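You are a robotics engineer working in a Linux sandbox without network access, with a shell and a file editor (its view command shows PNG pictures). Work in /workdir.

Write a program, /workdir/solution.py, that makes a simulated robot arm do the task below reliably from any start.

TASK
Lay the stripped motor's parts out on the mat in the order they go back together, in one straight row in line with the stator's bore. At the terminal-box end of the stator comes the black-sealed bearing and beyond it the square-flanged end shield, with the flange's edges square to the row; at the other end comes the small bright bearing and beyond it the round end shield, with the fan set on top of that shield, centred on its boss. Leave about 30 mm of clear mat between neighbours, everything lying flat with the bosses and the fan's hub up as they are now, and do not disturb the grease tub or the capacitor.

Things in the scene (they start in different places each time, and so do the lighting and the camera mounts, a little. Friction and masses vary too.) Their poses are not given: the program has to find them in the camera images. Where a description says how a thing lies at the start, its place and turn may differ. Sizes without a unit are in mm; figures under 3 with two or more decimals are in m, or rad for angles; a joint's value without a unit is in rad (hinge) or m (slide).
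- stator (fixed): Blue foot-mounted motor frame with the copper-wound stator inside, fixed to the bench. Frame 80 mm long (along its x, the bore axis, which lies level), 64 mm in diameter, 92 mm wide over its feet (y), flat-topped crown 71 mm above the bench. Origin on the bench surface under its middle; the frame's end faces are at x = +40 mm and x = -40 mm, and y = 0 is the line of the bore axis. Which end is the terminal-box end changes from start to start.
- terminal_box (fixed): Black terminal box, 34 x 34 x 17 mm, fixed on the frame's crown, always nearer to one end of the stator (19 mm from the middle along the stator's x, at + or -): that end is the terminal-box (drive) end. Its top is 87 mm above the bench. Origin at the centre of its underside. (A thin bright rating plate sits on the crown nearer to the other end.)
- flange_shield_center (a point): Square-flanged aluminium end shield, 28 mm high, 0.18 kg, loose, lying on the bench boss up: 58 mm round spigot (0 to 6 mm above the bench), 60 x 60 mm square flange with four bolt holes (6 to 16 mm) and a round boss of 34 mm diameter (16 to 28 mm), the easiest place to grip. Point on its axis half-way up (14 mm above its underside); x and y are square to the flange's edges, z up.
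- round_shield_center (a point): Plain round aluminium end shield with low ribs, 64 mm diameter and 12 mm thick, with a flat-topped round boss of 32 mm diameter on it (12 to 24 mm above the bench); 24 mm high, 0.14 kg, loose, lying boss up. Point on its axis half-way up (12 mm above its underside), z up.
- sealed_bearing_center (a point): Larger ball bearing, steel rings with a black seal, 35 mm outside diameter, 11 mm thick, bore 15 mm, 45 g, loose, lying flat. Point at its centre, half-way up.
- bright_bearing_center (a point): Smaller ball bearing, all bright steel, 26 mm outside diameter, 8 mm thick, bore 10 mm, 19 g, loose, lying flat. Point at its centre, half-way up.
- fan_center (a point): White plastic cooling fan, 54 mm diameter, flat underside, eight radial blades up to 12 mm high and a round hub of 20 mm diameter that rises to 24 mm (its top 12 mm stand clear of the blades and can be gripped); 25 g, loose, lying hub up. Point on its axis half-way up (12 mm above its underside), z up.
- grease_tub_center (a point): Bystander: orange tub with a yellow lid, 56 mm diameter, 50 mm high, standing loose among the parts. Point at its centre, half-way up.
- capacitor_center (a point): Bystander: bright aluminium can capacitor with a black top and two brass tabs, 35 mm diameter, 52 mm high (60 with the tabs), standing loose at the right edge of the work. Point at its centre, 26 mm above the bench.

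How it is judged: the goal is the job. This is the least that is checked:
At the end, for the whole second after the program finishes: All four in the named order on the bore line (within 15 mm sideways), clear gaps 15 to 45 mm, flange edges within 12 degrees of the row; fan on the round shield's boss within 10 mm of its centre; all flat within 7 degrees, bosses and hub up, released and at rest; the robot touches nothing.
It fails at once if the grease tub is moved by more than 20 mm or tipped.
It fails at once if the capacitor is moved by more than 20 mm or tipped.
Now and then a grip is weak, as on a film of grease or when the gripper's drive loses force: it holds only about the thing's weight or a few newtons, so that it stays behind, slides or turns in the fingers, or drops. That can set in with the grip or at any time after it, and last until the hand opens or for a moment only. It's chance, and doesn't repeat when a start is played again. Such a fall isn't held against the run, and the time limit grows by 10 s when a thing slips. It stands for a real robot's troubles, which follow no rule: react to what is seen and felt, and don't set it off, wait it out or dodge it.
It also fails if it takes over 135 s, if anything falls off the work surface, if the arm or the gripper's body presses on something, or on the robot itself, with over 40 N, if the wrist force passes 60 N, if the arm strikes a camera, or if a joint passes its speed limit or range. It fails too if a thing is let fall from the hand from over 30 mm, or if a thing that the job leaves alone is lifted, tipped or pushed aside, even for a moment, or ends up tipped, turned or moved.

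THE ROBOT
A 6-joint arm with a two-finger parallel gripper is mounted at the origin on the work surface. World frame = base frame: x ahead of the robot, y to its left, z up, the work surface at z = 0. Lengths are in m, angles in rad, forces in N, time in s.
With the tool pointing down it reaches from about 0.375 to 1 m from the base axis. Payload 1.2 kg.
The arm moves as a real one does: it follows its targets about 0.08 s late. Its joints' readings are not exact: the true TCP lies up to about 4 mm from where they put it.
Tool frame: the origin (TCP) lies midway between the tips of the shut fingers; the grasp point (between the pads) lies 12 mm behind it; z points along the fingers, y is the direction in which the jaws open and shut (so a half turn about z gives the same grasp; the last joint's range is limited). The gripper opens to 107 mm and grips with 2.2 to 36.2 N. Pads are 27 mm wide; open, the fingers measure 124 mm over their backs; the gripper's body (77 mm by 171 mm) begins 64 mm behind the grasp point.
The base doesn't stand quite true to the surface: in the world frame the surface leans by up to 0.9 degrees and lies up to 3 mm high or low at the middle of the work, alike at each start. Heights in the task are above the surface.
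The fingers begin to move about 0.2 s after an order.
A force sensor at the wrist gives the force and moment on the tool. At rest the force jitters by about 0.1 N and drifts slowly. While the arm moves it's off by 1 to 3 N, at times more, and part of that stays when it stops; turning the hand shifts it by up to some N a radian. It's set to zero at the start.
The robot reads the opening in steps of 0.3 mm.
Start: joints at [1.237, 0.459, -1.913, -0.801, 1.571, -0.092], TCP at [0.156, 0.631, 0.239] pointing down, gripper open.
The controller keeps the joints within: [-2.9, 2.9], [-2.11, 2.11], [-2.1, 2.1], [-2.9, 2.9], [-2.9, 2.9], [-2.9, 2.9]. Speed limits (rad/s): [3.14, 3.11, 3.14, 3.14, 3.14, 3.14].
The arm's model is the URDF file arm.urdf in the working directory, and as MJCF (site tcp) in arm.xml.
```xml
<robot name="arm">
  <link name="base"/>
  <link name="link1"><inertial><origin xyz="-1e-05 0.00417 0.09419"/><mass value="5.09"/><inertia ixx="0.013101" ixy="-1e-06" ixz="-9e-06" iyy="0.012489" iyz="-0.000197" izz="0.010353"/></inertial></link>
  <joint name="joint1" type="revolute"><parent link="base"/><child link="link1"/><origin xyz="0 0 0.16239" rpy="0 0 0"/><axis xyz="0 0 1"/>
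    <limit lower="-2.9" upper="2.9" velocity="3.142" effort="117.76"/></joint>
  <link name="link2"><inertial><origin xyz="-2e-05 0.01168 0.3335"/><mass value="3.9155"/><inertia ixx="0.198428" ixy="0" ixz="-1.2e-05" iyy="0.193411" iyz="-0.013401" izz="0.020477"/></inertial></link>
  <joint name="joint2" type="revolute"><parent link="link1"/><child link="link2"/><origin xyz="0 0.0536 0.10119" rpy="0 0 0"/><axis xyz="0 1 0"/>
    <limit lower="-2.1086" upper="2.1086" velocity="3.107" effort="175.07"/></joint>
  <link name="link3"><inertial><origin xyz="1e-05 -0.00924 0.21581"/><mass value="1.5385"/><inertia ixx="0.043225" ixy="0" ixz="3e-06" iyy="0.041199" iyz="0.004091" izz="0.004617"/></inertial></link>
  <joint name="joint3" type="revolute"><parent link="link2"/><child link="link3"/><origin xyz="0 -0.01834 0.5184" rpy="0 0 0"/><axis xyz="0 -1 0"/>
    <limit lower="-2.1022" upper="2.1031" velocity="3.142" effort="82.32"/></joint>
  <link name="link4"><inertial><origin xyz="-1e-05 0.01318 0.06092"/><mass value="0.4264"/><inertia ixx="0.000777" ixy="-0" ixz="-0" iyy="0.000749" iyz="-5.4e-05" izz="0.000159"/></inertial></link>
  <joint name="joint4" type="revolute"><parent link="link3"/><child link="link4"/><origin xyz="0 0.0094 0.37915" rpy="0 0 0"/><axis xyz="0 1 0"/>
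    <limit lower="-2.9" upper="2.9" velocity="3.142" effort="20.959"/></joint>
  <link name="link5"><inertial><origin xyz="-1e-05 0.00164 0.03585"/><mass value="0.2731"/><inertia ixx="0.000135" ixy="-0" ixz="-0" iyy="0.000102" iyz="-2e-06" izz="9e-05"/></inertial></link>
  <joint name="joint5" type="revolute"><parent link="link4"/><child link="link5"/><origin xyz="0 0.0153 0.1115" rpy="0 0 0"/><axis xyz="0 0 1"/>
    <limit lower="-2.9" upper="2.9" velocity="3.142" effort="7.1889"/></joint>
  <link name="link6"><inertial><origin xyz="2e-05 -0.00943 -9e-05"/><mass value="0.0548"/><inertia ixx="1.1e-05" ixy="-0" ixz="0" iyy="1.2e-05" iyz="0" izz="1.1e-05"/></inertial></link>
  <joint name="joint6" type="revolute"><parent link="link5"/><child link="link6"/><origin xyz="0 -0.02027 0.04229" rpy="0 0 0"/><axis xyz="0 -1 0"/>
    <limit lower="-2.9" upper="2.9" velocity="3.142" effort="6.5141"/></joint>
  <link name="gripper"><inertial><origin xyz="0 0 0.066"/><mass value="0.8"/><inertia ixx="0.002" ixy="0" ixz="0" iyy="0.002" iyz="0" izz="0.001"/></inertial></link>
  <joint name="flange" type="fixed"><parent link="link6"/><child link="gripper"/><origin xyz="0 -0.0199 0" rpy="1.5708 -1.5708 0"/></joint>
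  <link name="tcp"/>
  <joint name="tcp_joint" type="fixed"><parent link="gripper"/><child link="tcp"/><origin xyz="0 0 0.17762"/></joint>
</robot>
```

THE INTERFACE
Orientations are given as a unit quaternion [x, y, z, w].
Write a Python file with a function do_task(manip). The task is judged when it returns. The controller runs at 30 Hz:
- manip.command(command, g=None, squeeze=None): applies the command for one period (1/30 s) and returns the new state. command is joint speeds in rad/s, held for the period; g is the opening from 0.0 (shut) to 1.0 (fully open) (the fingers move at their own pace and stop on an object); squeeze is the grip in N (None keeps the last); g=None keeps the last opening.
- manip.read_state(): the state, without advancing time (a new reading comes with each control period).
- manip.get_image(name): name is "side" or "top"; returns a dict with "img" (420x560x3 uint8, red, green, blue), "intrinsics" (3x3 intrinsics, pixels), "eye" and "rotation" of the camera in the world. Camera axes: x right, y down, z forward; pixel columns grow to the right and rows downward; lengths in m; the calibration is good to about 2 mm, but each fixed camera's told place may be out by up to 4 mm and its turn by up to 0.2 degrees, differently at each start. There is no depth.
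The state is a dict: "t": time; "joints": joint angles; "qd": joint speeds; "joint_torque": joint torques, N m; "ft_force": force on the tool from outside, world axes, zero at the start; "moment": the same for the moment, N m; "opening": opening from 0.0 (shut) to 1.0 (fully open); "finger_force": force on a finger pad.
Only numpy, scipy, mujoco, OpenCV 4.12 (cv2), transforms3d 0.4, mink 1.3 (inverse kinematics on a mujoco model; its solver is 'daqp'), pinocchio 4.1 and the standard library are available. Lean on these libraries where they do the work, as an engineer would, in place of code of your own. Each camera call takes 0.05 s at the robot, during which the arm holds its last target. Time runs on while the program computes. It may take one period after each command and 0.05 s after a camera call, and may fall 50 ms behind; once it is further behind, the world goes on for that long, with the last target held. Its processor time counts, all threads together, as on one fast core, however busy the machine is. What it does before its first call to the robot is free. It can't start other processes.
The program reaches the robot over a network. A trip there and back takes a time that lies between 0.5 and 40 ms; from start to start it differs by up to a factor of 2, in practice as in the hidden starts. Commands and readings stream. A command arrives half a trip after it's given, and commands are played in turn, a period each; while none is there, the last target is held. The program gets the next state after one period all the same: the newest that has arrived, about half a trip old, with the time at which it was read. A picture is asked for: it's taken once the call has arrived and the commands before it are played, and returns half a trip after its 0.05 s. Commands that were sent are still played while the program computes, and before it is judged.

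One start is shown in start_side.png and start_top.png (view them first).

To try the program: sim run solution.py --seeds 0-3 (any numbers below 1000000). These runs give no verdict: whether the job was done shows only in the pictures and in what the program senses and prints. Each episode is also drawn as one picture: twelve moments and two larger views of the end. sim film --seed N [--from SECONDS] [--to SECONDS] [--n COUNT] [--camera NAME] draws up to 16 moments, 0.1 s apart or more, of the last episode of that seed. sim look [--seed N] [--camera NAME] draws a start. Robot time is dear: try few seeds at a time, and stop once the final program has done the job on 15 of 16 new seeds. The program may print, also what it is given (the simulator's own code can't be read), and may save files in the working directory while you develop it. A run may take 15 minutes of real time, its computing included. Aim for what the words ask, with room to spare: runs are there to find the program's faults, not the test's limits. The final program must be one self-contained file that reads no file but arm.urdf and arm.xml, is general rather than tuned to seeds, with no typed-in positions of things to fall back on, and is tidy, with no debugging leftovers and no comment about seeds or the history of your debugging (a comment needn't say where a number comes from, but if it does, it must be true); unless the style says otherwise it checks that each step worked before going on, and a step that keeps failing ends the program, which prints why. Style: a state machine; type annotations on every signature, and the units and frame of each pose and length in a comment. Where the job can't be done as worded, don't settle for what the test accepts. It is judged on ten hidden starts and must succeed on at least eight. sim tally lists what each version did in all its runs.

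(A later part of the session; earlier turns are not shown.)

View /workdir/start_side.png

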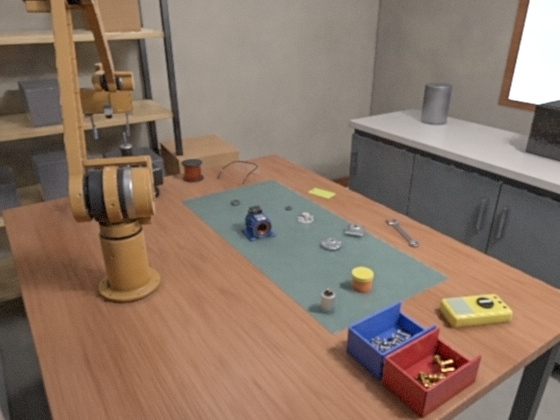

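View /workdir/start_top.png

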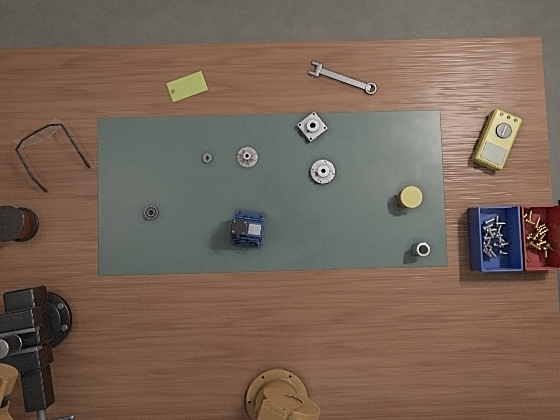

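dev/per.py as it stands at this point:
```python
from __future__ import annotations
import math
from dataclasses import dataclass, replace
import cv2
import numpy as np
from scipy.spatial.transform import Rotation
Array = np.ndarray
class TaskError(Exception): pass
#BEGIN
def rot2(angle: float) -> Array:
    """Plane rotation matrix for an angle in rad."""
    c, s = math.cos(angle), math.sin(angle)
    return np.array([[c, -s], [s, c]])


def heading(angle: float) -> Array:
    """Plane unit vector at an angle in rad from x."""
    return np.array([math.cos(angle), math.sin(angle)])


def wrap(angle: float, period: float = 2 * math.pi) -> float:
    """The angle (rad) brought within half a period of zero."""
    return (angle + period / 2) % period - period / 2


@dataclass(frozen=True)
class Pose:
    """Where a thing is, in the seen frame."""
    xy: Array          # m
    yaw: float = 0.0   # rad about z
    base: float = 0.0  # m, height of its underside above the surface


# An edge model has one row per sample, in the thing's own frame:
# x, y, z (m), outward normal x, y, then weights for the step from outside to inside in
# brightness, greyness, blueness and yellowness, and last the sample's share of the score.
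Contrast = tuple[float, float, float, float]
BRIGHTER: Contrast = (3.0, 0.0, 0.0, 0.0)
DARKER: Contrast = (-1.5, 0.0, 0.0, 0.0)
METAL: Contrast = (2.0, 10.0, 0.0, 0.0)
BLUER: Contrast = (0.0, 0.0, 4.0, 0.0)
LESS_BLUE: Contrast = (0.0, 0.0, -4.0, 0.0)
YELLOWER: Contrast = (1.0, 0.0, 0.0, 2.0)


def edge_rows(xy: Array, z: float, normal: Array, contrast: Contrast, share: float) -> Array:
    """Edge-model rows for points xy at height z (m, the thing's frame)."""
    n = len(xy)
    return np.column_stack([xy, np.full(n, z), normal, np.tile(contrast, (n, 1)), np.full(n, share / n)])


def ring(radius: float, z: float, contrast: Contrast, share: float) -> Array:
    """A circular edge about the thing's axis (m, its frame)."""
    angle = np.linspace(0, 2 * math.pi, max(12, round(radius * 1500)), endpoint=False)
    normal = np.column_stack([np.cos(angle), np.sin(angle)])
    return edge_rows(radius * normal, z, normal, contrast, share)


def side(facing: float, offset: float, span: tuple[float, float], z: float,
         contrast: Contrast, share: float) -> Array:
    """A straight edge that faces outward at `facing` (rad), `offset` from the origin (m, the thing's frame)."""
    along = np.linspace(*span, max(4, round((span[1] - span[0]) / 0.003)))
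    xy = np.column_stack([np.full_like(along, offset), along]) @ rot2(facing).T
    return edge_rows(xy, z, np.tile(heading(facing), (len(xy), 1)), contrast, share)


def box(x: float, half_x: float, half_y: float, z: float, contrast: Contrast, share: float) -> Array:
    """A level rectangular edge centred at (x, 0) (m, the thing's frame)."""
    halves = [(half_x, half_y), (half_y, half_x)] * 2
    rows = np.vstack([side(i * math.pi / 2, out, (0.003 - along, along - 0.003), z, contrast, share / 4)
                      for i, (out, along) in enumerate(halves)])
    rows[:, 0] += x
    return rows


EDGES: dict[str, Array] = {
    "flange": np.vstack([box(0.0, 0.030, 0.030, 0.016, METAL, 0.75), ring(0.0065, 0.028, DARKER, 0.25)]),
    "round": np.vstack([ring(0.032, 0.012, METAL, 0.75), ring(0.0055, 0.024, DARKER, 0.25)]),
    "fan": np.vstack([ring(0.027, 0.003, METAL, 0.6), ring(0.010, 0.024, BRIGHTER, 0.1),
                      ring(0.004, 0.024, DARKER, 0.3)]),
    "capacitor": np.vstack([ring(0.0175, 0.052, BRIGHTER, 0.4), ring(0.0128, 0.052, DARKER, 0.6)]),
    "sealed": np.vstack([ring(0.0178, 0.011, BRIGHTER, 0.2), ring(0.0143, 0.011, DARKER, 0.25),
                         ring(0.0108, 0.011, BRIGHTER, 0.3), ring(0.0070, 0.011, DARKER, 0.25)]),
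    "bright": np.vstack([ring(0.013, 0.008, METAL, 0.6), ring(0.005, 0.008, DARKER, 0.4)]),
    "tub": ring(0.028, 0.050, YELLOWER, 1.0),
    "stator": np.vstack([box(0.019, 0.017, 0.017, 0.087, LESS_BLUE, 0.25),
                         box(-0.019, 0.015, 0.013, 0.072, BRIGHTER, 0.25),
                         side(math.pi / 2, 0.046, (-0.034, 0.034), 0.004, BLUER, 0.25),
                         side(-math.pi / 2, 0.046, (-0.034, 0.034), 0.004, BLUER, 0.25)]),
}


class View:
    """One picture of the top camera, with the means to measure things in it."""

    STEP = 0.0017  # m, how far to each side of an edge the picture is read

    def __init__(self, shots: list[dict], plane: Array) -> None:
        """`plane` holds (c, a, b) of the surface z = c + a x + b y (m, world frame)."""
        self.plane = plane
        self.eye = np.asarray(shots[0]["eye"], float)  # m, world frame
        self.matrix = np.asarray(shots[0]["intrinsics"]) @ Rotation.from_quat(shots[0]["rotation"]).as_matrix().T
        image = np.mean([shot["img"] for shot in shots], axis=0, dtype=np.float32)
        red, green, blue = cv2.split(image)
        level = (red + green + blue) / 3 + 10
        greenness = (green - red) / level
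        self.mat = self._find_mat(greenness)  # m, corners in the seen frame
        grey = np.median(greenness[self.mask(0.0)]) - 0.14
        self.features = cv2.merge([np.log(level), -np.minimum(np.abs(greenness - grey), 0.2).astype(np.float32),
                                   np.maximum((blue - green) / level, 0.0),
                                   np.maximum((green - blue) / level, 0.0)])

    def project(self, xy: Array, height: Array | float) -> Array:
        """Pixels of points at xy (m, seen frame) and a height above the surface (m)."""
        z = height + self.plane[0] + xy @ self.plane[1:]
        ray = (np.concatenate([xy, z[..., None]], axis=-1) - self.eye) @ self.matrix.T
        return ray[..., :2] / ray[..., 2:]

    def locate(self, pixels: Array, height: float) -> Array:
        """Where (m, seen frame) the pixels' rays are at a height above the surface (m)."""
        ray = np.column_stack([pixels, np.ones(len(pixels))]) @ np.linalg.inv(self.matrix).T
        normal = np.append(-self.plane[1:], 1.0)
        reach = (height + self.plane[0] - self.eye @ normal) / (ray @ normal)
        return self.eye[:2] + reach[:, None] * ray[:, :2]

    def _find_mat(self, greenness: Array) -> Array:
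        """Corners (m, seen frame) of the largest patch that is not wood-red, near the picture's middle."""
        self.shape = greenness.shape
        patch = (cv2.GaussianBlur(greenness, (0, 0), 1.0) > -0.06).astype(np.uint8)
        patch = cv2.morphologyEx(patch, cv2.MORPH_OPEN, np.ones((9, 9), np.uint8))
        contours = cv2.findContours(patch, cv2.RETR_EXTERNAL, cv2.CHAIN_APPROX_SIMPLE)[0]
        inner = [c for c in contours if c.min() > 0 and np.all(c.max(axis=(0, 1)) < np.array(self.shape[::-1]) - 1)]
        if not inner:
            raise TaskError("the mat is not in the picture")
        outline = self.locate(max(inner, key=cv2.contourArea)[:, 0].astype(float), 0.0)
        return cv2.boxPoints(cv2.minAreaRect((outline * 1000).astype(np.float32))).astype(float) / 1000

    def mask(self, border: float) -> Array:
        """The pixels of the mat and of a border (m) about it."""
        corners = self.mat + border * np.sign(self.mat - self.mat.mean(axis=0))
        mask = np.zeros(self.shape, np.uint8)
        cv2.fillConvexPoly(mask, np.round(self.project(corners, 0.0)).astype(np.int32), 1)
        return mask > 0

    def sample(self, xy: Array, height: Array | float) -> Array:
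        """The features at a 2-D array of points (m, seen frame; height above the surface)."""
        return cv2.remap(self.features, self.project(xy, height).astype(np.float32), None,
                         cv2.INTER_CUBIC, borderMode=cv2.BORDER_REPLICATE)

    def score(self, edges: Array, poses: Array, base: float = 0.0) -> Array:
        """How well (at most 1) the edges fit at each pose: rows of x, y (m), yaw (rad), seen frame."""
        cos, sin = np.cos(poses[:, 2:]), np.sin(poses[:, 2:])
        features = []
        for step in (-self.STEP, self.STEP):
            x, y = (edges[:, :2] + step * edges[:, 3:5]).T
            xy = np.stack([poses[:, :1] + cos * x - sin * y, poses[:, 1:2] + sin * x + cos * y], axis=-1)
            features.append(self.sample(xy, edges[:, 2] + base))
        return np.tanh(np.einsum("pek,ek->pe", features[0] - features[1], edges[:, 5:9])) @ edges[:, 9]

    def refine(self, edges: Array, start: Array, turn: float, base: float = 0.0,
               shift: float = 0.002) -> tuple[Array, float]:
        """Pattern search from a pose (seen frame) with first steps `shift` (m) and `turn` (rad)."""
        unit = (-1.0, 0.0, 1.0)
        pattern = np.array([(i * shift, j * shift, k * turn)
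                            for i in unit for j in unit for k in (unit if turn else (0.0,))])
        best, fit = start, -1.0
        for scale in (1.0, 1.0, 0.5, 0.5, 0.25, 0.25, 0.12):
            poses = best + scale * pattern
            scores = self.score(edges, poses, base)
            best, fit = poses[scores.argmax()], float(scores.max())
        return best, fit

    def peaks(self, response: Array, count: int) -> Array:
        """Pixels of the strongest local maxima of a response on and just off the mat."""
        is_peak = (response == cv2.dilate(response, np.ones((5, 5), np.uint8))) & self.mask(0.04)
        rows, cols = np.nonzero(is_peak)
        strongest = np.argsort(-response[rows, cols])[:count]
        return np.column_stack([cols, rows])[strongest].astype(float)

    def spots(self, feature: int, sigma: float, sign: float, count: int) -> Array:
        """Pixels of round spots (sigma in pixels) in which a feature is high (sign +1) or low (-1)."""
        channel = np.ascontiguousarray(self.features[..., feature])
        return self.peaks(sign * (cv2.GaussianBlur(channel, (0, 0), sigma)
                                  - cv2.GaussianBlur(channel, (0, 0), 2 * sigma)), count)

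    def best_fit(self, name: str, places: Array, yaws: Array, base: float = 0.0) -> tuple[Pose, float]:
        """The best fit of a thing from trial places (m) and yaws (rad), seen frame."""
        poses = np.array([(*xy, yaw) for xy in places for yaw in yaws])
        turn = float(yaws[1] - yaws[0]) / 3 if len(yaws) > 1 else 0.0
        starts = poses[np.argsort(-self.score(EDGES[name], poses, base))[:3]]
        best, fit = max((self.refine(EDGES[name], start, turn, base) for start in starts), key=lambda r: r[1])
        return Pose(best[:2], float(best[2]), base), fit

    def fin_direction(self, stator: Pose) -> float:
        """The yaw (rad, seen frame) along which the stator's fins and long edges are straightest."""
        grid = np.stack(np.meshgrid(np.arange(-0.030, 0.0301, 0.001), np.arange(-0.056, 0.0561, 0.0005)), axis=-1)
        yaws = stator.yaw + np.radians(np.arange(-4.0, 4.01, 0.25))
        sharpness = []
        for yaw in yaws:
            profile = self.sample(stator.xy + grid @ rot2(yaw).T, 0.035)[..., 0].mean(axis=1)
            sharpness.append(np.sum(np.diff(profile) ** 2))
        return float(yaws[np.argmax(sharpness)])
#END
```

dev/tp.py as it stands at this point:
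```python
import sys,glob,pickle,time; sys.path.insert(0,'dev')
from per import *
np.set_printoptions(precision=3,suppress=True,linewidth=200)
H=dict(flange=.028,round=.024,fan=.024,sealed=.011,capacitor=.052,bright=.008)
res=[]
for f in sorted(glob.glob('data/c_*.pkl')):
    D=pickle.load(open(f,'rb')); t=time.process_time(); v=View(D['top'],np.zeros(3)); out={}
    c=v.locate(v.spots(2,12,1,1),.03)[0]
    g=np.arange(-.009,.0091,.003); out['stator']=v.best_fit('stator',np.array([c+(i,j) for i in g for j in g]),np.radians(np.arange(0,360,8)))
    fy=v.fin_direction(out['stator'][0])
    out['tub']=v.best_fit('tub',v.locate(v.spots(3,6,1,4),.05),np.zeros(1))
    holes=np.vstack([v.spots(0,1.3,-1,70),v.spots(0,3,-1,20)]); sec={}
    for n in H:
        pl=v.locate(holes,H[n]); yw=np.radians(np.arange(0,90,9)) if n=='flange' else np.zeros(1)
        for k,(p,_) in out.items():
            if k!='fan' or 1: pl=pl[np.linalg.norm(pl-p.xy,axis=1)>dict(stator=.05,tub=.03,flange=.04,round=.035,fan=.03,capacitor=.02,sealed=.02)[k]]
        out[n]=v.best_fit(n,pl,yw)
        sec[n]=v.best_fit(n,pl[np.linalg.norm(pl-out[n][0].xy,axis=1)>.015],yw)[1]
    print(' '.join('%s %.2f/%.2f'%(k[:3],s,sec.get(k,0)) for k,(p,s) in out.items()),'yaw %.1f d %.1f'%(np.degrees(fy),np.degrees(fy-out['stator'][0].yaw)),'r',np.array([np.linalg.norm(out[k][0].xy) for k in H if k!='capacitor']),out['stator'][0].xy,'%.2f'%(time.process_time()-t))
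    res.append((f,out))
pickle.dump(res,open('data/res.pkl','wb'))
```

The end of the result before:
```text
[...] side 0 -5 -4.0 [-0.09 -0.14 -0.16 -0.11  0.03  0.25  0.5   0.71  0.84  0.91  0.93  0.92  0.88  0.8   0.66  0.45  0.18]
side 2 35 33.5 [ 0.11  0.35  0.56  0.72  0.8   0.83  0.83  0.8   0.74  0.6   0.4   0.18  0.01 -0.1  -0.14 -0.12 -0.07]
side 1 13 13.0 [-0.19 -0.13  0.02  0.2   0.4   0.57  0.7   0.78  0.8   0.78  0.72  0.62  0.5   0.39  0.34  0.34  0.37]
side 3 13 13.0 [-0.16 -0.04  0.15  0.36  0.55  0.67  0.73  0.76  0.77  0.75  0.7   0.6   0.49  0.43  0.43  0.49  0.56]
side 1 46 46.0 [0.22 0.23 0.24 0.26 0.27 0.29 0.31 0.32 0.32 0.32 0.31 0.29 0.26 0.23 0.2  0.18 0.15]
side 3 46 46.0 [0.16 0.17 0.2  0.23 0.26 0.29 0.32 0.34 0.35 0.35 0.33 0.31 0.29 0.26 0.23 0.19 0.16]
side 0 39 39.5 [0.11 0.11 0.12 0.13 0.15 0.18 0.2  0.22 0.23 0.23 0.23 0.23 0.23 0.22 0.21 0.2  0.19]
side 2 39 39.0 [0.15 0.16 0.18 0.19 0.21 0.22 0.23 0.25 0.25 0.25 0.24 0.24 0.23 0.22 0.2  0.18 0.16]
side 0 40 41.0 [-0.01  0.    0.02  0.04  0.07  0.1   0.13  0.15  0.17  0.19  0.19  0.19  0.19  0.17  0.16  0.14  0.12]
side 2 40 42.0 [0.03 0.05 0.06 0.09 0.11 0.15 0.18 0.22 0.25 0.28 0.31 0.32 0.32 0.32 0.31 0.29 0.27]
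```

```bash
cd /workdir; python - <<'E'
s=open('dev/per.py').read()
a=s.index("# An edge model has"); b=s.index("def edge_rows")
s=s[:a]+'''# An edge model has one row per sample, in the thing's own frame: x, y, z (m), the outward
# normal's x and y, a Contrast, and the sample's share of the score. A Contrast weighs the step
# from outside to inside in brightness, greyness, blueness and yellowness, and ends with how far
# to each side of the edge the picture is read (m; colour is more blurred than brightness).
Contrast = tuple[float, float, float, float, float]
BRIGHTER: Contrast = (3.0, 0.0, 0.0, 0.0, 0.0017)
DARKER: Contrast = (-1.5, 0.0, 0.0, 0.0, 0.0017)
METAL: Contrast = (2.0, 10.0, 0.0, 0.0, 0.0017)
BLUER: Contrast = (0.0, 0.0, 5.0, 0.0, 0.0035)
LESS_BLUE: Contrast = (0.0, 0.0, -5.0, 0.0, 0.0035)
YELLOWER: Contrast = (1.5, 0.0, 0.0, 2.0, 0.003)


'''+s[b:]
a=s.index("EDGES:"); b=s.index("class View")
s=s[:a]+'''EDGES: dict[str, Array] = {
    "flange": np.vstack([box(0.0, 0.030, 0.030, 0.016, METAL, 0.75), ring(0.0065, 0.028, DARKER, 0.25)]),
    "round": np.vstack([ring(0.032, 0.012, METAL, 0.75), ring(0.005, 0.024, DARKER, 0.25)]),
    "fan": np.vstack([ring(0.027, 0.003, METAL, 0.6), ring(0.0095, 0.024, BRIGHTER, 0.1),
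                      ring(0.0035, 0.024, DARKER, 0.3)]),
    "sealed": np.vstack([ring(0.018, 0.011, BRIGHTER, 0.2), ring(0.0143, 0.011, DARKER, 0.25),
                         ring(0.0105, 0.011, BRIGHTER, 0.3), ring(0.0065, 0.011, DARKER, 0.25)]),
    "bright": np.vstack([ring(0.0128, 0.008, METAL, 0.6), ring(0.0045, 0.008, DARKER, 0.4)]),
    "capacitor": np.vstack([ring(0.017, 0.052, BRIGHTER, 0.4), ring(0.012, 0.052, DARKER, 0.6)]),
    "tub": ring(0.028, 0.050, YELLOWER, 1.0),
    "stator": np.vstack([box(0.019, 0.017, 0.017, 0.087, LESS_BLUE, 0.2),
                         box(-0.019, 0.015, 0.013, 0.072, BRIGHTER, 0.3),
                         box(0.0, 0.040, 0.046, 0.004, BLUER, 0.5)]),
}


'''+s[b:]
s=s.replace('''    STEP = 0.0017  # m, how far to each side of an edge the picture is read

''','')
s=s.replace("for step in (-self.STEP, self.STEP):","for step in (-edges[:, 9:10], edges[:, 9:10]):").replace("@ edges[:, 9]","@ edges[:, 10]")
open('dev/per.py','w').write(s)
s=open('dev/tp.py').read()
s=s.replace("g=np.arange(-.009,.0091,.003); out['stator']=v.best_fit('stator',np.array([c+(i,j) for i in g for j in g]),np.radians(np.arange(0,360,8)))",
"g=np.arange(-.016,.0161,.004); out['stator']=v.best_fit('stator',np.array([c+(i,j) for i in g for j in g]),np.radians(np.arange(0,360,10)))")
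s=s.replace("v.spots(2,12,1,1)","v.spots(2,16,1,1)")
s=s.replace("        out[n]=v","        if n in('sealed','capacitor'): g=np.arange(-.003,.0031,.002); pl=(pl[:,None]+np.array([(i,j) for i in g for j in g])).reshape(-1,2)\n        out[n]=v")
s=s.replace("'r',np.array([np.linalg.norm(out[k][0].xy) for k in H if k!='capacitor']),","c-out['stator'][0].xy,")
open('dev/tp.py','w').write(s)
E
python dev/tp.py; python dev/scan.py | tail -13
```

```text
sta 0.72/0.00 tub 0.84/0.00 fla 0.96/0.53 rou 0.90/0.22 fan 0.93/0.32 sea 0.91/0.27 cap 0.96/0.13 bri 0.90/0.28 yaw 280.9 d 0.5 [-0.01  0.  ] [0.517 0.104] 0.69
sta 0.72/0.00 tub 0.84/0.00 fla 0.95/0.58 rou 0.98/0.26 fan 0.90/0.33 sea 0.91/0.24 cap 0.96/0.16 bri 0.93/0.37 yaw 260.7 d 0.2 [-0.005  0.002] [ 0.466 -0.021] 0.54
sta 0.74/0.00 tub 0.76/0.00 fla 0.94/0.56 rou 0.95/0.22 fan 0.90/0.35 sea 0.94/0.22 cap 0.95/0.22 bri 0.90/0.37 yaw 271.8 d 0.5 [-0.01   0.002] [ 0.554 -0.082] 0.54
sta 0.75/0.00 tub 0.82/0.00 fla 0.97/0.59 rou 0.98/0.23 fan 0.95/0.35 sea 0.93/0.31 cap 0.97/0.18 bri 0.93/0.40 yaw 259.1 d -1.3 [-0.014  0.004] [0.615 0.086] 0.53
sta 0.73/0.00 tub 0.81/0.00 fla 0.96/0.58 rou 0.98/0.33 fan 0.92/0.33 sea 0.91/0.23 cap 0.95/0.18 bri 0.90/0.35 yaw 260.6 d -0.2 [-0.004  0.002] [0.468 0.114] 0.53
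sta 0.74/0.00 tub 0.83/0.00 fla 0.96/0.53 rou 0.98/0.31 fan 0.93/0.26 sea 0.86/0.19 cap 0.97/0.20 bri 0.84/0.33 yaw 82.5 d -3.7 [-0.008 -0.002] [0.532 0.002] 0.54
sta 0.71/0.00 tub 0.84/0.00 fla 0.98/0.57 rou 0.98/0.23 fan 0.93/0.34 sea 0.96/0.27 cap 0.97/0.15 bri 0.92/0.50 yaw 96.0 d -0.2 [-0.009 -0.005] [ 0.522 -0.012] 0.54
sta 0.61/0.00 tub 0.82/0.00 fla 0.95/0.55 rou 0.95/0.34 fan 0.93/0.32 sea 0.91/0.20 cap 0.93/0.17 bri 0.87/0.30 yaw 87.2 d 0.5 [-0.012 -0.004] [ 0.485 -0.017] 0.54
sta 0.73/0.00 tub 0.77/0.00 fla 0.95/0.56 rou 0.94/0.31 fan 0.92/0.35 sea 0.91/0.22 cap 0.97/0.19 bri 0.87/0.36 yaw 96.4 d -0.2 [-0.004 -0.003] [ 0.479 -0.126] 0.53
sta 0.72/0.00 tub 0.79/0.00 fla 0.97/0.57 rou 0.97/0.23 fan 0.94/0.36 sea 0.92/0.27 cap 0.95/0.18 bri 0.88/0.26 yaw 263.6 d 0.2 [-0.007  0.005] [ 0.467 -0.058] 0.54
sta 0.72/0.00 tub 0.83/0.00 fla 0.94/0.55 rou 0.96/0.30 fan 0.92/0.35 sea 0.91/0.25 cap 0.90/0.17 bri 0.93/0.28 yaw 79.2 d -1.2 [-0.012 -0.002] [0.544 0.021] 0.54
sta 0.67/0.00 tub 0.85/0.00 fla 0.94/0.55 rou 0.95/0.30 fan 0.91/0.33 sea 0.87/0.25 cap 0.97/0.17 bri 0.85/0.27 yaw 262.2 d -0.2 [-0.001  0.004] [ 0.434 -0.07 ] 0.54
sta 0.71/0.00 tub 0.78/0.00 fla 0.98/0.59 rou 0.97/0.25 fan 0.93/0.34 sea 0.96/0.28 cap 0.93/0.19 bri 0.96/0.39 yaw 261.9 d -0.2 [-0.005  0.005] [0.499 0.037] 0.56
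sta 0.68/0.00 tub 0.80/0.00 fla 0.97/0.56 rou 0.98/0.32 fan 0.94/0.33 sea 0.96/0.24 cap 0.96/0.17 bri 0.95/0.33 yaw 263.4 d -0.8 [0.    0.004] [0.462 0.077] 0.55
sta 0.70/0.00 tub 0.83/0.00 fla 0.95/0.58 rou 0.97/0.23 fan 0.91/0.35 sea 0.93/0.24 cap 0.90/0.16 bri 0.95/0.37 yaw 98.3 d -0.5 [-0.003 -0.005] [0.431 0.097] 0.54
sta 0.74/0.00 tub 0.85/0.00 fla 0.98/0.58 rou 0.96/0.38 fan 0.93/0.33 sea 0.94/0.22 cap 0.19/0.25 bri 0.90/0.40 yaw 266.3 d -0.8 [-0.003  0.003] [0.452 0.027] 0.54
sta 0.65/0.00 tub 0.80/0.00 fla 0.96/0.55 rou 0.97/0.28 fan 0.92/0.34 sea 0.80/0.24 cap 0.94/0.15 bri 0.77/0.34 yaw 85.3 d -1.8 [-0.011 -0.005] [0.487 0.   ] 0.54
sta 0.61/0.00 tub 0.75/0.00 fla 0.90/0.59 rou 0.97/0.35 fan 0.91/0.33 sea 0.93/0.23 cap 0.94/0.16 bri 0.91/0.23 yaw 79.2 d -0.8 [ 0.005 -0.007] [0.436 0.005] 0.54
sta 0.72/0.00 tub 0.79/0.00 fla 0.97/0.58 rou 0.97/0.35 fan 0.94/0.35 sea 0.96/0.29 cap 0.93/0.14 bri 0.90/0.39 yaw 90.1 d -0.8 [-0.003 -0.004] [ 0.492 -0.11 ] 0.54
sta 0.68/0.00 tub 0.84/0.00 fla 0.93/0.57 rou 0.98/0.34 fan 0.92/0.35 sea 0.90/0.23 cap 0.92/0.22 bri 0.93/0.28 yaw 80.5 d 0.5 [-0.01  -0.004] [0.586 0.129] 0.53
sta 0.66/0.00 tub 0.79/0.00 fla 0.99/0.57 rou 0.98/0.39 fan 0.89/0.34 sea 0.94/0.21 cap 0.92/0.20 bri 0.92/0.26 yaw 80.4 d 0.0 [-0.003 -0.005] [0.508 0.153] 0.54
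sta 0.59/0.00 tub 0.75/0.00 fla 0.93/0.60 rou 0.95/0.33 fan 0.92/0.33 sea 0.95/0.23 cap 0.95/0.20 bri 0.92/0.24 yaw 81.0 d -0.2 [-0.007 -0.007] [0.598 0.089] 0.53
sta 0.70/0.00 tub 0.83/0.00 fla 0.96/0.57 rou 0.98/0.36 fan 0.93/0.31 sea 0.93/0.23 cap 0.94/0.17 bri 0.94/0.31 yaw 271.9 d 1.5 [-0.01   0.004] [ 0.456 -0.052] 0.54
sta 0.68/0.00 tub 0.83/0.00 fla 0.97/0.60 rou 0.98/0.24 fan 0.93/0.34 sea 0.96/0.28 cap 0.96/0.19 bri 0.97/0.38 yaw 259.4 d -1.0 [-0.011  0.006] [ 0.562 -0.069] 0.53
sta 0.71/0.00 tub 0.83/0.00 fla 0.97/0.55 rou 0.97/0.23 fan 0.93/0.32 sea 0.95/0.24 cap 0.96/0.21 bri 0.96/0.36 yaw 93.9 d -0.2 [-0.005 -0.004] [ 0.478 -0.032] 0.53
sta 0.62/0.00 tub 0.76/0.00 fla 0.93/0.57 rou 0.97/0.22 fan 0.89/0.33 sea 0.89/0.26 cap 0.92/0.16 bri 0.88/0.27 yaw 266.9 d 0.2 [0.004 0.004] [ 0.465 -0.049] 0.53
sta 0.66/0.00 tub 0.86/0.00 fla 0.96/0.57 rou 0.95/0.31 fan 0.93/0.34 sea 0.90/0.22 cap 0.95/0.19 bri 0.87/0.29 yaw 93.5 d 1.0 [-0.002 -0.003] [0.444 0.066] 0.53
sta 0.72/0.00 tub 0.86/0.00 fla 0.93/0.57 rou 0.97/0.33 fan 0.89/0.31 sea 0.94/0.22 cap 0.82/0.21 bri 0.96/0.35 yaw 266.5 d 1.5 [-0.007  0.002] [0.473 0.024] 0.54
sta 0.73/0.00 tub 0.80/0.00 fla 0.98/0.56 rou 0.98/0.24 fan 0.88/0.34 sea 0.97/0.23 cap 0.96/0.21 bri 0.94/0.36 yaw 259.6 d 0.0 [-0.004  0.003] [0.518 0.105] 0.53
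sta 0.73/0.00 tub 0.85/0.00 fla 0.98/0.58 rou 0.97/0.23 fan 0.92/0.35 sea 0.93/0.26 cap 0.97/0.16 bri 0.96/0.37 yaw 265.1 d 0.5 [-0.005  0.005] [ 0.479 -0.023] 0.54
sta 0.68/0.00 tub 0.81/0.00 fla 0.93/0.57 rou 0.97/0.22 fan 0.91/0.34 sea 0.94/0.23 cap 0.95/0.21 bri 0.90/0.31 yaw 92.5 d 0.0 [-0.003 -0.006] [ 0.45  -0.075] 0.54
sta 0.71/0.00 tub 0.80/0.00 fla 0.96/0.57 rou 0.96/0.32 fan 0.92/0.36 sea 0.93/0.26 cap 0.91/0.19 bri 0.91/0.36 yaw 270.5 d 1.7 [-0.002  0.005] [0.444 0.012] 0.53
sta 0.70/0.00 tub 0.85/0.00 fla 0.97/0.62 rou 0.98/0.33 fan 0.73/0.36 sea 0.95/0.27 cap 0.95/0.18 bri 0.94/0.34 yaw 86.2 d 0.0 [-0.01  -0.004] [ 0.541 -0.039] 0.54
sta 0.71/0.00 tub 0.82/0.00 fla 0.96/0.59 rou 0.97/0.31 fan 0.94/0.33 sea 0.93/0.25 cap 0.93/0.16 bri 0.91/0.35 yaw 265.2 d 1.0 [-0.002  0.003] [0.506 0.092] 0.53
sta 0.60/0.00 tub 0.82/0.00 fla 0.96/0.56 rou 0.97/0.30 fan 0.90/0.31 sea 0.91/0.27 cap 0.95/0.19 bri 0.86/0.33 yaw 93.4 d -0.8 [ 0.007 -0.008] [0.41  0.152] 0.54
sta 0.57/0.00 tub 0.80/0.00 fla 0.96/0.55 rou 0.94/0.32 fan 0.90/0.32 sea 0.86/0.26 cap 0.93/0.19 bri 0.85/0.27 yaw 100.2 d 0.2 [-0.009 -0.008] [ 0.45  -0.083] 0.53
sta 0.66/0.00 tub 0.84/0.00 fla 0.93/0.58 rou 0.97/0.37 fan 0.92/0.32 sea 0.95/0.24 cap 0.94/0.22 bri 0.86/0.30 yaw 267.6 d 0.5 [-0.002  0.006] [ 0.485 -0.035] 0.53
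sta 0.70/0.00 tub 0.82/0.00 fla 0.98/0.56 rou 0.98/0.23 fan 0.95/0.33 sea 0.93/0.22 cap 0.97/0.22 bri 0.80/0.35 yaw 274.5 d -0.5 [-0.002  0.006] [ 0.445 -0.093] 0.53
sta 0.68/0.00 tub 0.80/0.00 fla 0.92/0.57 rou 0.97/0.23 fan 0.90/0.33 sea 0.92/0.24 cap 0.92/0.18 bri 0.90/0.33 yaw 93.7 d 0.0 [ 0.    -0.006] [0.433 0.094] 0.54
sta 0.72/0.00 tub 0.81/0.00 fla 0.97/0.61 rou 0.98/0.23 fan 0.91/0.36 sea 0.96/0.24 cap 0.96/0.18 bri 0.95/0.32 yaw 85.3 d -1.0 [-0.005 -0.005] [0.466 0.081] 0.54
side 0 36 34.0 [ 0.23  0.25  0.26  0.27  0.28  0.28  0.26  0.24  0.21  0.18  0.14  0.09  0.05  0.   -0.04 -0.08 -0.12]
side 2 -2 -3.0 [ 0.46  0.51  0.55  0.58  0.61  0.62  0.63  0.62  0.59  0.53  0.45  0.34  0.21  0.08 -0.06 -0.18 -0.29]
side 1 17 17.5 [0.37 0.43 0.48 0.54 0.6  0.65 0.69 0.71 0.73 0.74 0.74 0.72 0.69 0.65 0.6  0.56 0.52]
side 0 -5 -4.0 [-0.06 -0.11 -0.11 -0.03  0.16  0.41  0.65  0.82  0.92  0.97  0.98  0.98  0.96  0.88  0.69  0.39  0.08]
side 2 35 34.0 [ 0.05  0.31  0.57  0.78  0.9   0.95  0.96  0.95  0.9   0.77  0.55  0.29  0.05 -0.09 -0.15 -0.13 -0.07]
side 1 13 13.0 [-0.27 -0.19  0.01  0.28  0.55  0.75  0.87  0.92  0.93  0.91  0.85  0.73  0.56  0.42  0.37  0.39  0.47]
side 3 13 13.0 [-0.22 -0.1   0.11  0.38  0.64  0.81  0.9   0.93  0.93  0.91  0.84  0.72  0.56  0.46  0.46  0.54  0.64]
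side 1 46 45.5 [0.58 0.61 0.63 0.65 0.67 0.69 0.7  0.71 0.71 0.7  0.69 0.67 0.65 0.62 0.58 0.53 0.47]
side 3 46 45.5 [0.57 0.61 0.64 0.66 0.68 0.69 0.7  0.71 0.71 0.7  0.69 0.67 0.65 0.62 0.58 0.53 0.47]
side 0 39 40.5 [0.39 0.4  0.42 0.45 0.48 0.51 0.55 0.58 0.6  0.62 0.63 0.63 0.63 0.62 0.6  0.56 0.52]
side 2 39 40.0 [0.38 0.4  0.43 0.46 0.5  0.54 0.58 0.6  0.61 0.62 0.63 0.62 0.62 0.6  0.58 0.56 0.52]
side 0 40 42.0 [-0.    0.04  0.1   0.16  0.22  0.27  0.32  0.36  0.4   0.42  0.45  0.46  0.47  0.47  0.46  0.44  0.41]
side 2 40 42.5 [-0.    0.06  0.12  0.2   0.27  0.34  0.41  0.47  0.52  0.56  0.6   0.62  0.64  0.65  0.64  0.63  0.6 ]
```

```bash
cd /workdir; cat > dev/t2.py <<'E'
import sys,pickle; sys.path.insert(0,'dev')
from per import *
np.set_printoptions(precision=1,suppress=True,linewidth=200)
res=pickle.load(open('data/res.pkl','rb'))
from scipy.spatial.distance import cdist
H=dict(flange=.028,round=.024,fan=.024,capacitor=.052,sealed=.011,bright=.008)
for i,(f,o) in enumerate(res):
    D=pickle.load(open(f,'rb')); v=View(D['top'],np.zeros(3)); s=''
    for n,sg in (('flange',1.3),('round',1.3),('fan',1.3),('bright',1.3),('sealed',1.8),('capacitor',3),('capacitor',2.2)):
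        d=np.linalg.norm(v.locate(v.spots(0,sg,-1,150),H[n])-o[n][0].xy,axis=1); s+=' %s %3d %.1f'%(n[:3],d.argmin(),d.min()*1e3)
    st=o['stator'][0]; u=heading(st.yaw); cl=[]
    for a,r in ((.0875,.0175),(.165,.042),(-.083,.013),(-.158,.032)):
        c=st.xy+a*u; cl.append(min(np.linalg.norm(c-o['tub'][0].xy)-.028-r,np.linalg.norm(c-o['capacitor'][0].xy)-.0175-r))
    RR=dict(flange=.042,round=.032,fan=.027,sealed=.0175,bright=.013,capacitor=.0175,tub=.028)
    g=[];gs=[]
    for a in RR:
        l=np.abs(rot2(-st.yaw)@(o[a][0].xy-st.xy))-(.04,.046); gs.append(np.linalg.norm(np.maximum(l,0))-RR[a])
        g+=[np.linalg.norm(o[a][0].xy-o[b][0].xy)-RR[a]-RR[b] for b in RR if b>a]
    print(i,s,'slot %.0f gap %.0f stator %.0f'%(min(cl)*1e3,min(g)*1e3,min(gs)*1e3))
    if i==15: cv2.imwrite('pics/g.png',cv2.resize(D['top'][0]['img'][90:300,60:500,::-1],None,fx=3,fy=3))
E
python dev/t2.py
```

View /workdir/pics/g.png

```text
0  fla   0 2.8 rou   1 1.0 fan   2 0.4 bri   3 0.7 sea   5 1.4 cap   3 0.5 cap   1 0.5 slot 55 gap 48 stator 77
1  fla   1 1.1 rou   0 0.7 fan   2 2.1 bri   4 1.4 sea   9 0.3 cap   2 1.0 cap   2 1.0 slot 88 gap 71 stator 121
2  fla   0 1.2 rou   1 1.8 fan   2 1.0 bri   3 0.6 sea  19 2.6 cap   6 1.0 cap   3 1.0 slot 96 gap 38 stator 26
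3  fla   1 1.8 rou   0 1.0 fan   3 1.3 bri   2 0.6 sea   8 1.8 cap   6 2.1 cap   3 0.8 slot 27 gap 52 stator 48
4  fla   0 0.3 rou   1 2.0 fan   2 0.9 bri   3 1.2 sea  18 2.6 cap   4 1.0 cap   2 1.0 slot 175 gap 76 stator 39
5  fla   0 3.3 rou   1 1.8 fan   3 0.9 bri  17 0.4 sea  23 10.1 cap   5 2.0 cap   4 2.0 slot 77 gap 29 stator 30
6  fla   0 0.7 rou   1 0.9 fan   2 0.6 bri   3 1.0 sea  22 2.3 cap   3 2.3 cap   2 0.3 slot 62 gap 35 stator 85
7  fla   0 0.5 rou   1 1.5 fan   2 1.0 bri   3 1.0 sea  13 0.8 cap   3 0.2 cap   2 0.2 slot 95 gap 80 stator 76
8  fla   0 1.7 rou   1 2.4 fan   2 0.6 bri   4 1.8 sea  20 8.1 cap   9 2.2 cap   5 0.3 slot 77 gap 28 stator 91
9  fla   0 1.3 rou   1 1.9 fan   2 0.7 bri   3 0.2 sea  11 1.5 cap   5 1.8 cap   3 1.8 slot 70 gap 31 stator 68
10  fla   0 1.0 rou   1 1.8 fan   3 0.8 bri   2 0.7 sea  20 1.5 cap   1 1.6 cap   2 1.6 slot 86 gap 30 stator 83
11  fla   1 1.8 rou   0 1.2 fan   2 1.1 bri   3 1.1 sea  14 2.5 cap   4 0.8 cap   2 0.8 slot 90 gap 59 stator 139
12  fla   0 0.4 rou   1 1.3 fan   3 1.4 bri   2 1.5 sea  10 2.8 cap  11 0.9 cap   3 2.6 slot 156 gap 54 stator 82
13  fla   1 1.5 rou   0 1.3 fan   2 1.6 bri   3 1.1 sea   6 2.3 cap   7 1.5 cap   2 1.5 slot 72 gap 42 stator 59
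14  fla   1 1.4 rou   0 1.6 fan   2 1.4 bri   3 1.0 sea  13 2.3 cap   5 0.5 cap   4 0.5 slot 182 gap 50 stator 53
15  fla   0 0.3 rou   1 0.0 fan   3 1.5 bri   6 1.1 sea  11 1.3 cap  12 3.3 cap   9 4.3 slot 32 gap -15 stator 85
16  fla   1 1.8 rou   0 1.2 fan   2 1.6 bri   3 0.7 sea  24 5.6 cap   4 1.2 cap   2 1.2 slot 119 gap 38 stator 67
17  fla   1 2.3 rou   0 0.3 fan   2 0.8 bri   4 0.7 sea  10 2.0 cap  11 1.6 cap   3 1.1 slot 133 gap 30 stator 125
18  fla   1 1.5 rou   0 1.4 fan   3 1.8 bri   2 0.8 sea  11 1.1 cap   8 0.3 cap   2 0.3 slot 25 gap 45 stator 43
19  fla   0 1.3 rou   1 0.6 fan   2 1.3 bri   3 0.6 sea  25 3.0 cap   2 2.6 cap   2 2.6 slot 252 gap 32 stator 32
20  fla   0 1.5 rou   1 0.6 fan   3 1.1 bri   4 1.1 sea  17 2.3 cap  30 3.5 cap  10 3.5 slot 79 gap 49 stator 67
21  fla   0 1.7 rou   1 1.8 fan   2 0.7 bri   3 1.0 sea   4 2.3 cap   4 1.4 cap   2 1.4 slot 6 gap 65 stator 38
22  fla   0 1.5 rou   1 1.4 fan   2 0.5 bri   3 1.5 sea  18 0.6 cap   3 1.3 cap   3 1.4 slot 93 gap 46 stator 123
23  fla   0 0.7 rou   1 1.9 fan   3 1.1 bri   2 1.1 sea   9 2.0 cap  10 1.6 cap   4 1.6 slot 86 gap 30 stator 45
24  fla   0 0.8 rou   1 1.0 fan   2 0.8 bri   4 1.5 sea   3 1.2 cap   5 0.9 cap   2 0.9 slot 125 gap 61 stator 94
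25  fla   1 3.1 rou   0 1.8 fan   2 1.7 bri   3 1.3 sea  16 2.9 cap   6 0.6 cap   2 0.6 slot 103 gap 50 stator 106
26  fla   1 1.3 rou   0 1.5 fan   2 0.2 bri   3 0.6 sea   6 1.5 cap   5 0.6 cap   3 0.6 slot 40 gap 31 stator 84
27  fla   1 0.6 rou   0 1.8 fan   2 0.8 bri   3 1.7 sea  13 2.8 cap   4 2.3 cap   3 2.3 slot 94 gap 42 stator 68
28  fla   0 0.8 rou   1 1.4 fan   2 1.0 bri   5 1.0 sea   2 1.5 cap   1 1.0 cap   2 1.0 slot 11 gap 70 stator 60
29  fla   0 1.0 rou   1 0.7 fan   3 1.1 bri   2 0.6 sea  12 2.5 cap   2 1.8 cap   2 2.1 slot 94 gap 60 stator 51
30  fla   1 0.8 rou   0 1.1 fan   2 1.3 bri   3 1.0 sea  13 1.0 cap  16 1.5 cap   5 1.5 slot 64 gap 67 stator 53
31  fla   0 0.9 rou   1 1.6 fan   3 1.2 bri   2 1.0 sea  18 3.6 cap   3 2.9 cap   2 1.5 slot 140 gap 69 stator 96
32  fla   0 1.0 rou   1 2.3 fan   3 1.3 bri   2 0.6 sea  15 2.5 cap   1 1.7 cap   2 1.7 slot 24 gap 52 stator 40
33  fla   1 0.6 rou   0 1.4 fan   2 0.9 bri   3 1.3 sea  21 7.9 cap   6 1.4 cap   6 1.4 slot 177 gap 53 stator 29
34  fla   1 1.4 rou   0 0.6 fan   2 1.2 bri   5 0.6 sea  14 1.9 cap   5 1.1 cap   2 1.1 slot 196 gap 29 stator 76
35  fla   1 1.3 rou   0 0.7 fan   2 1.8 bri   3 1.4 sea  12 0.5 cap   2 1.5 cap   2 1.5 slot 104 gap 27 stator 115
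36  fla   1 0.5 rou   0 1.3 fan   2 1.4 bri   8 0.6 sea   5 1.8 cap   7 0.3 cap   5 0.3 slot 109 gap 66 stator 68
37  fla   0 0.8 rou   1 1.9 fan   2 1.8 bri   6 0.4 sea   2 2.2 cap   2 0.9 cap   4 0.9 slot 83 gap 29 stator 77
38  fla   1 2.2 rou   0 0.7 fan   3 1.4 bri   2 0.9 sea  16 1.5 cap   2 0.7 cap   2 0.7 slot 214 gap 46 stator 84
39  fla   0 0.8 rou   1 0.6 fan   3 1.1 bri   2 1.0 sea  15 2.1 cap  10 1.6 cap   4 1.6 slot 157 gap 55 stator 48
```

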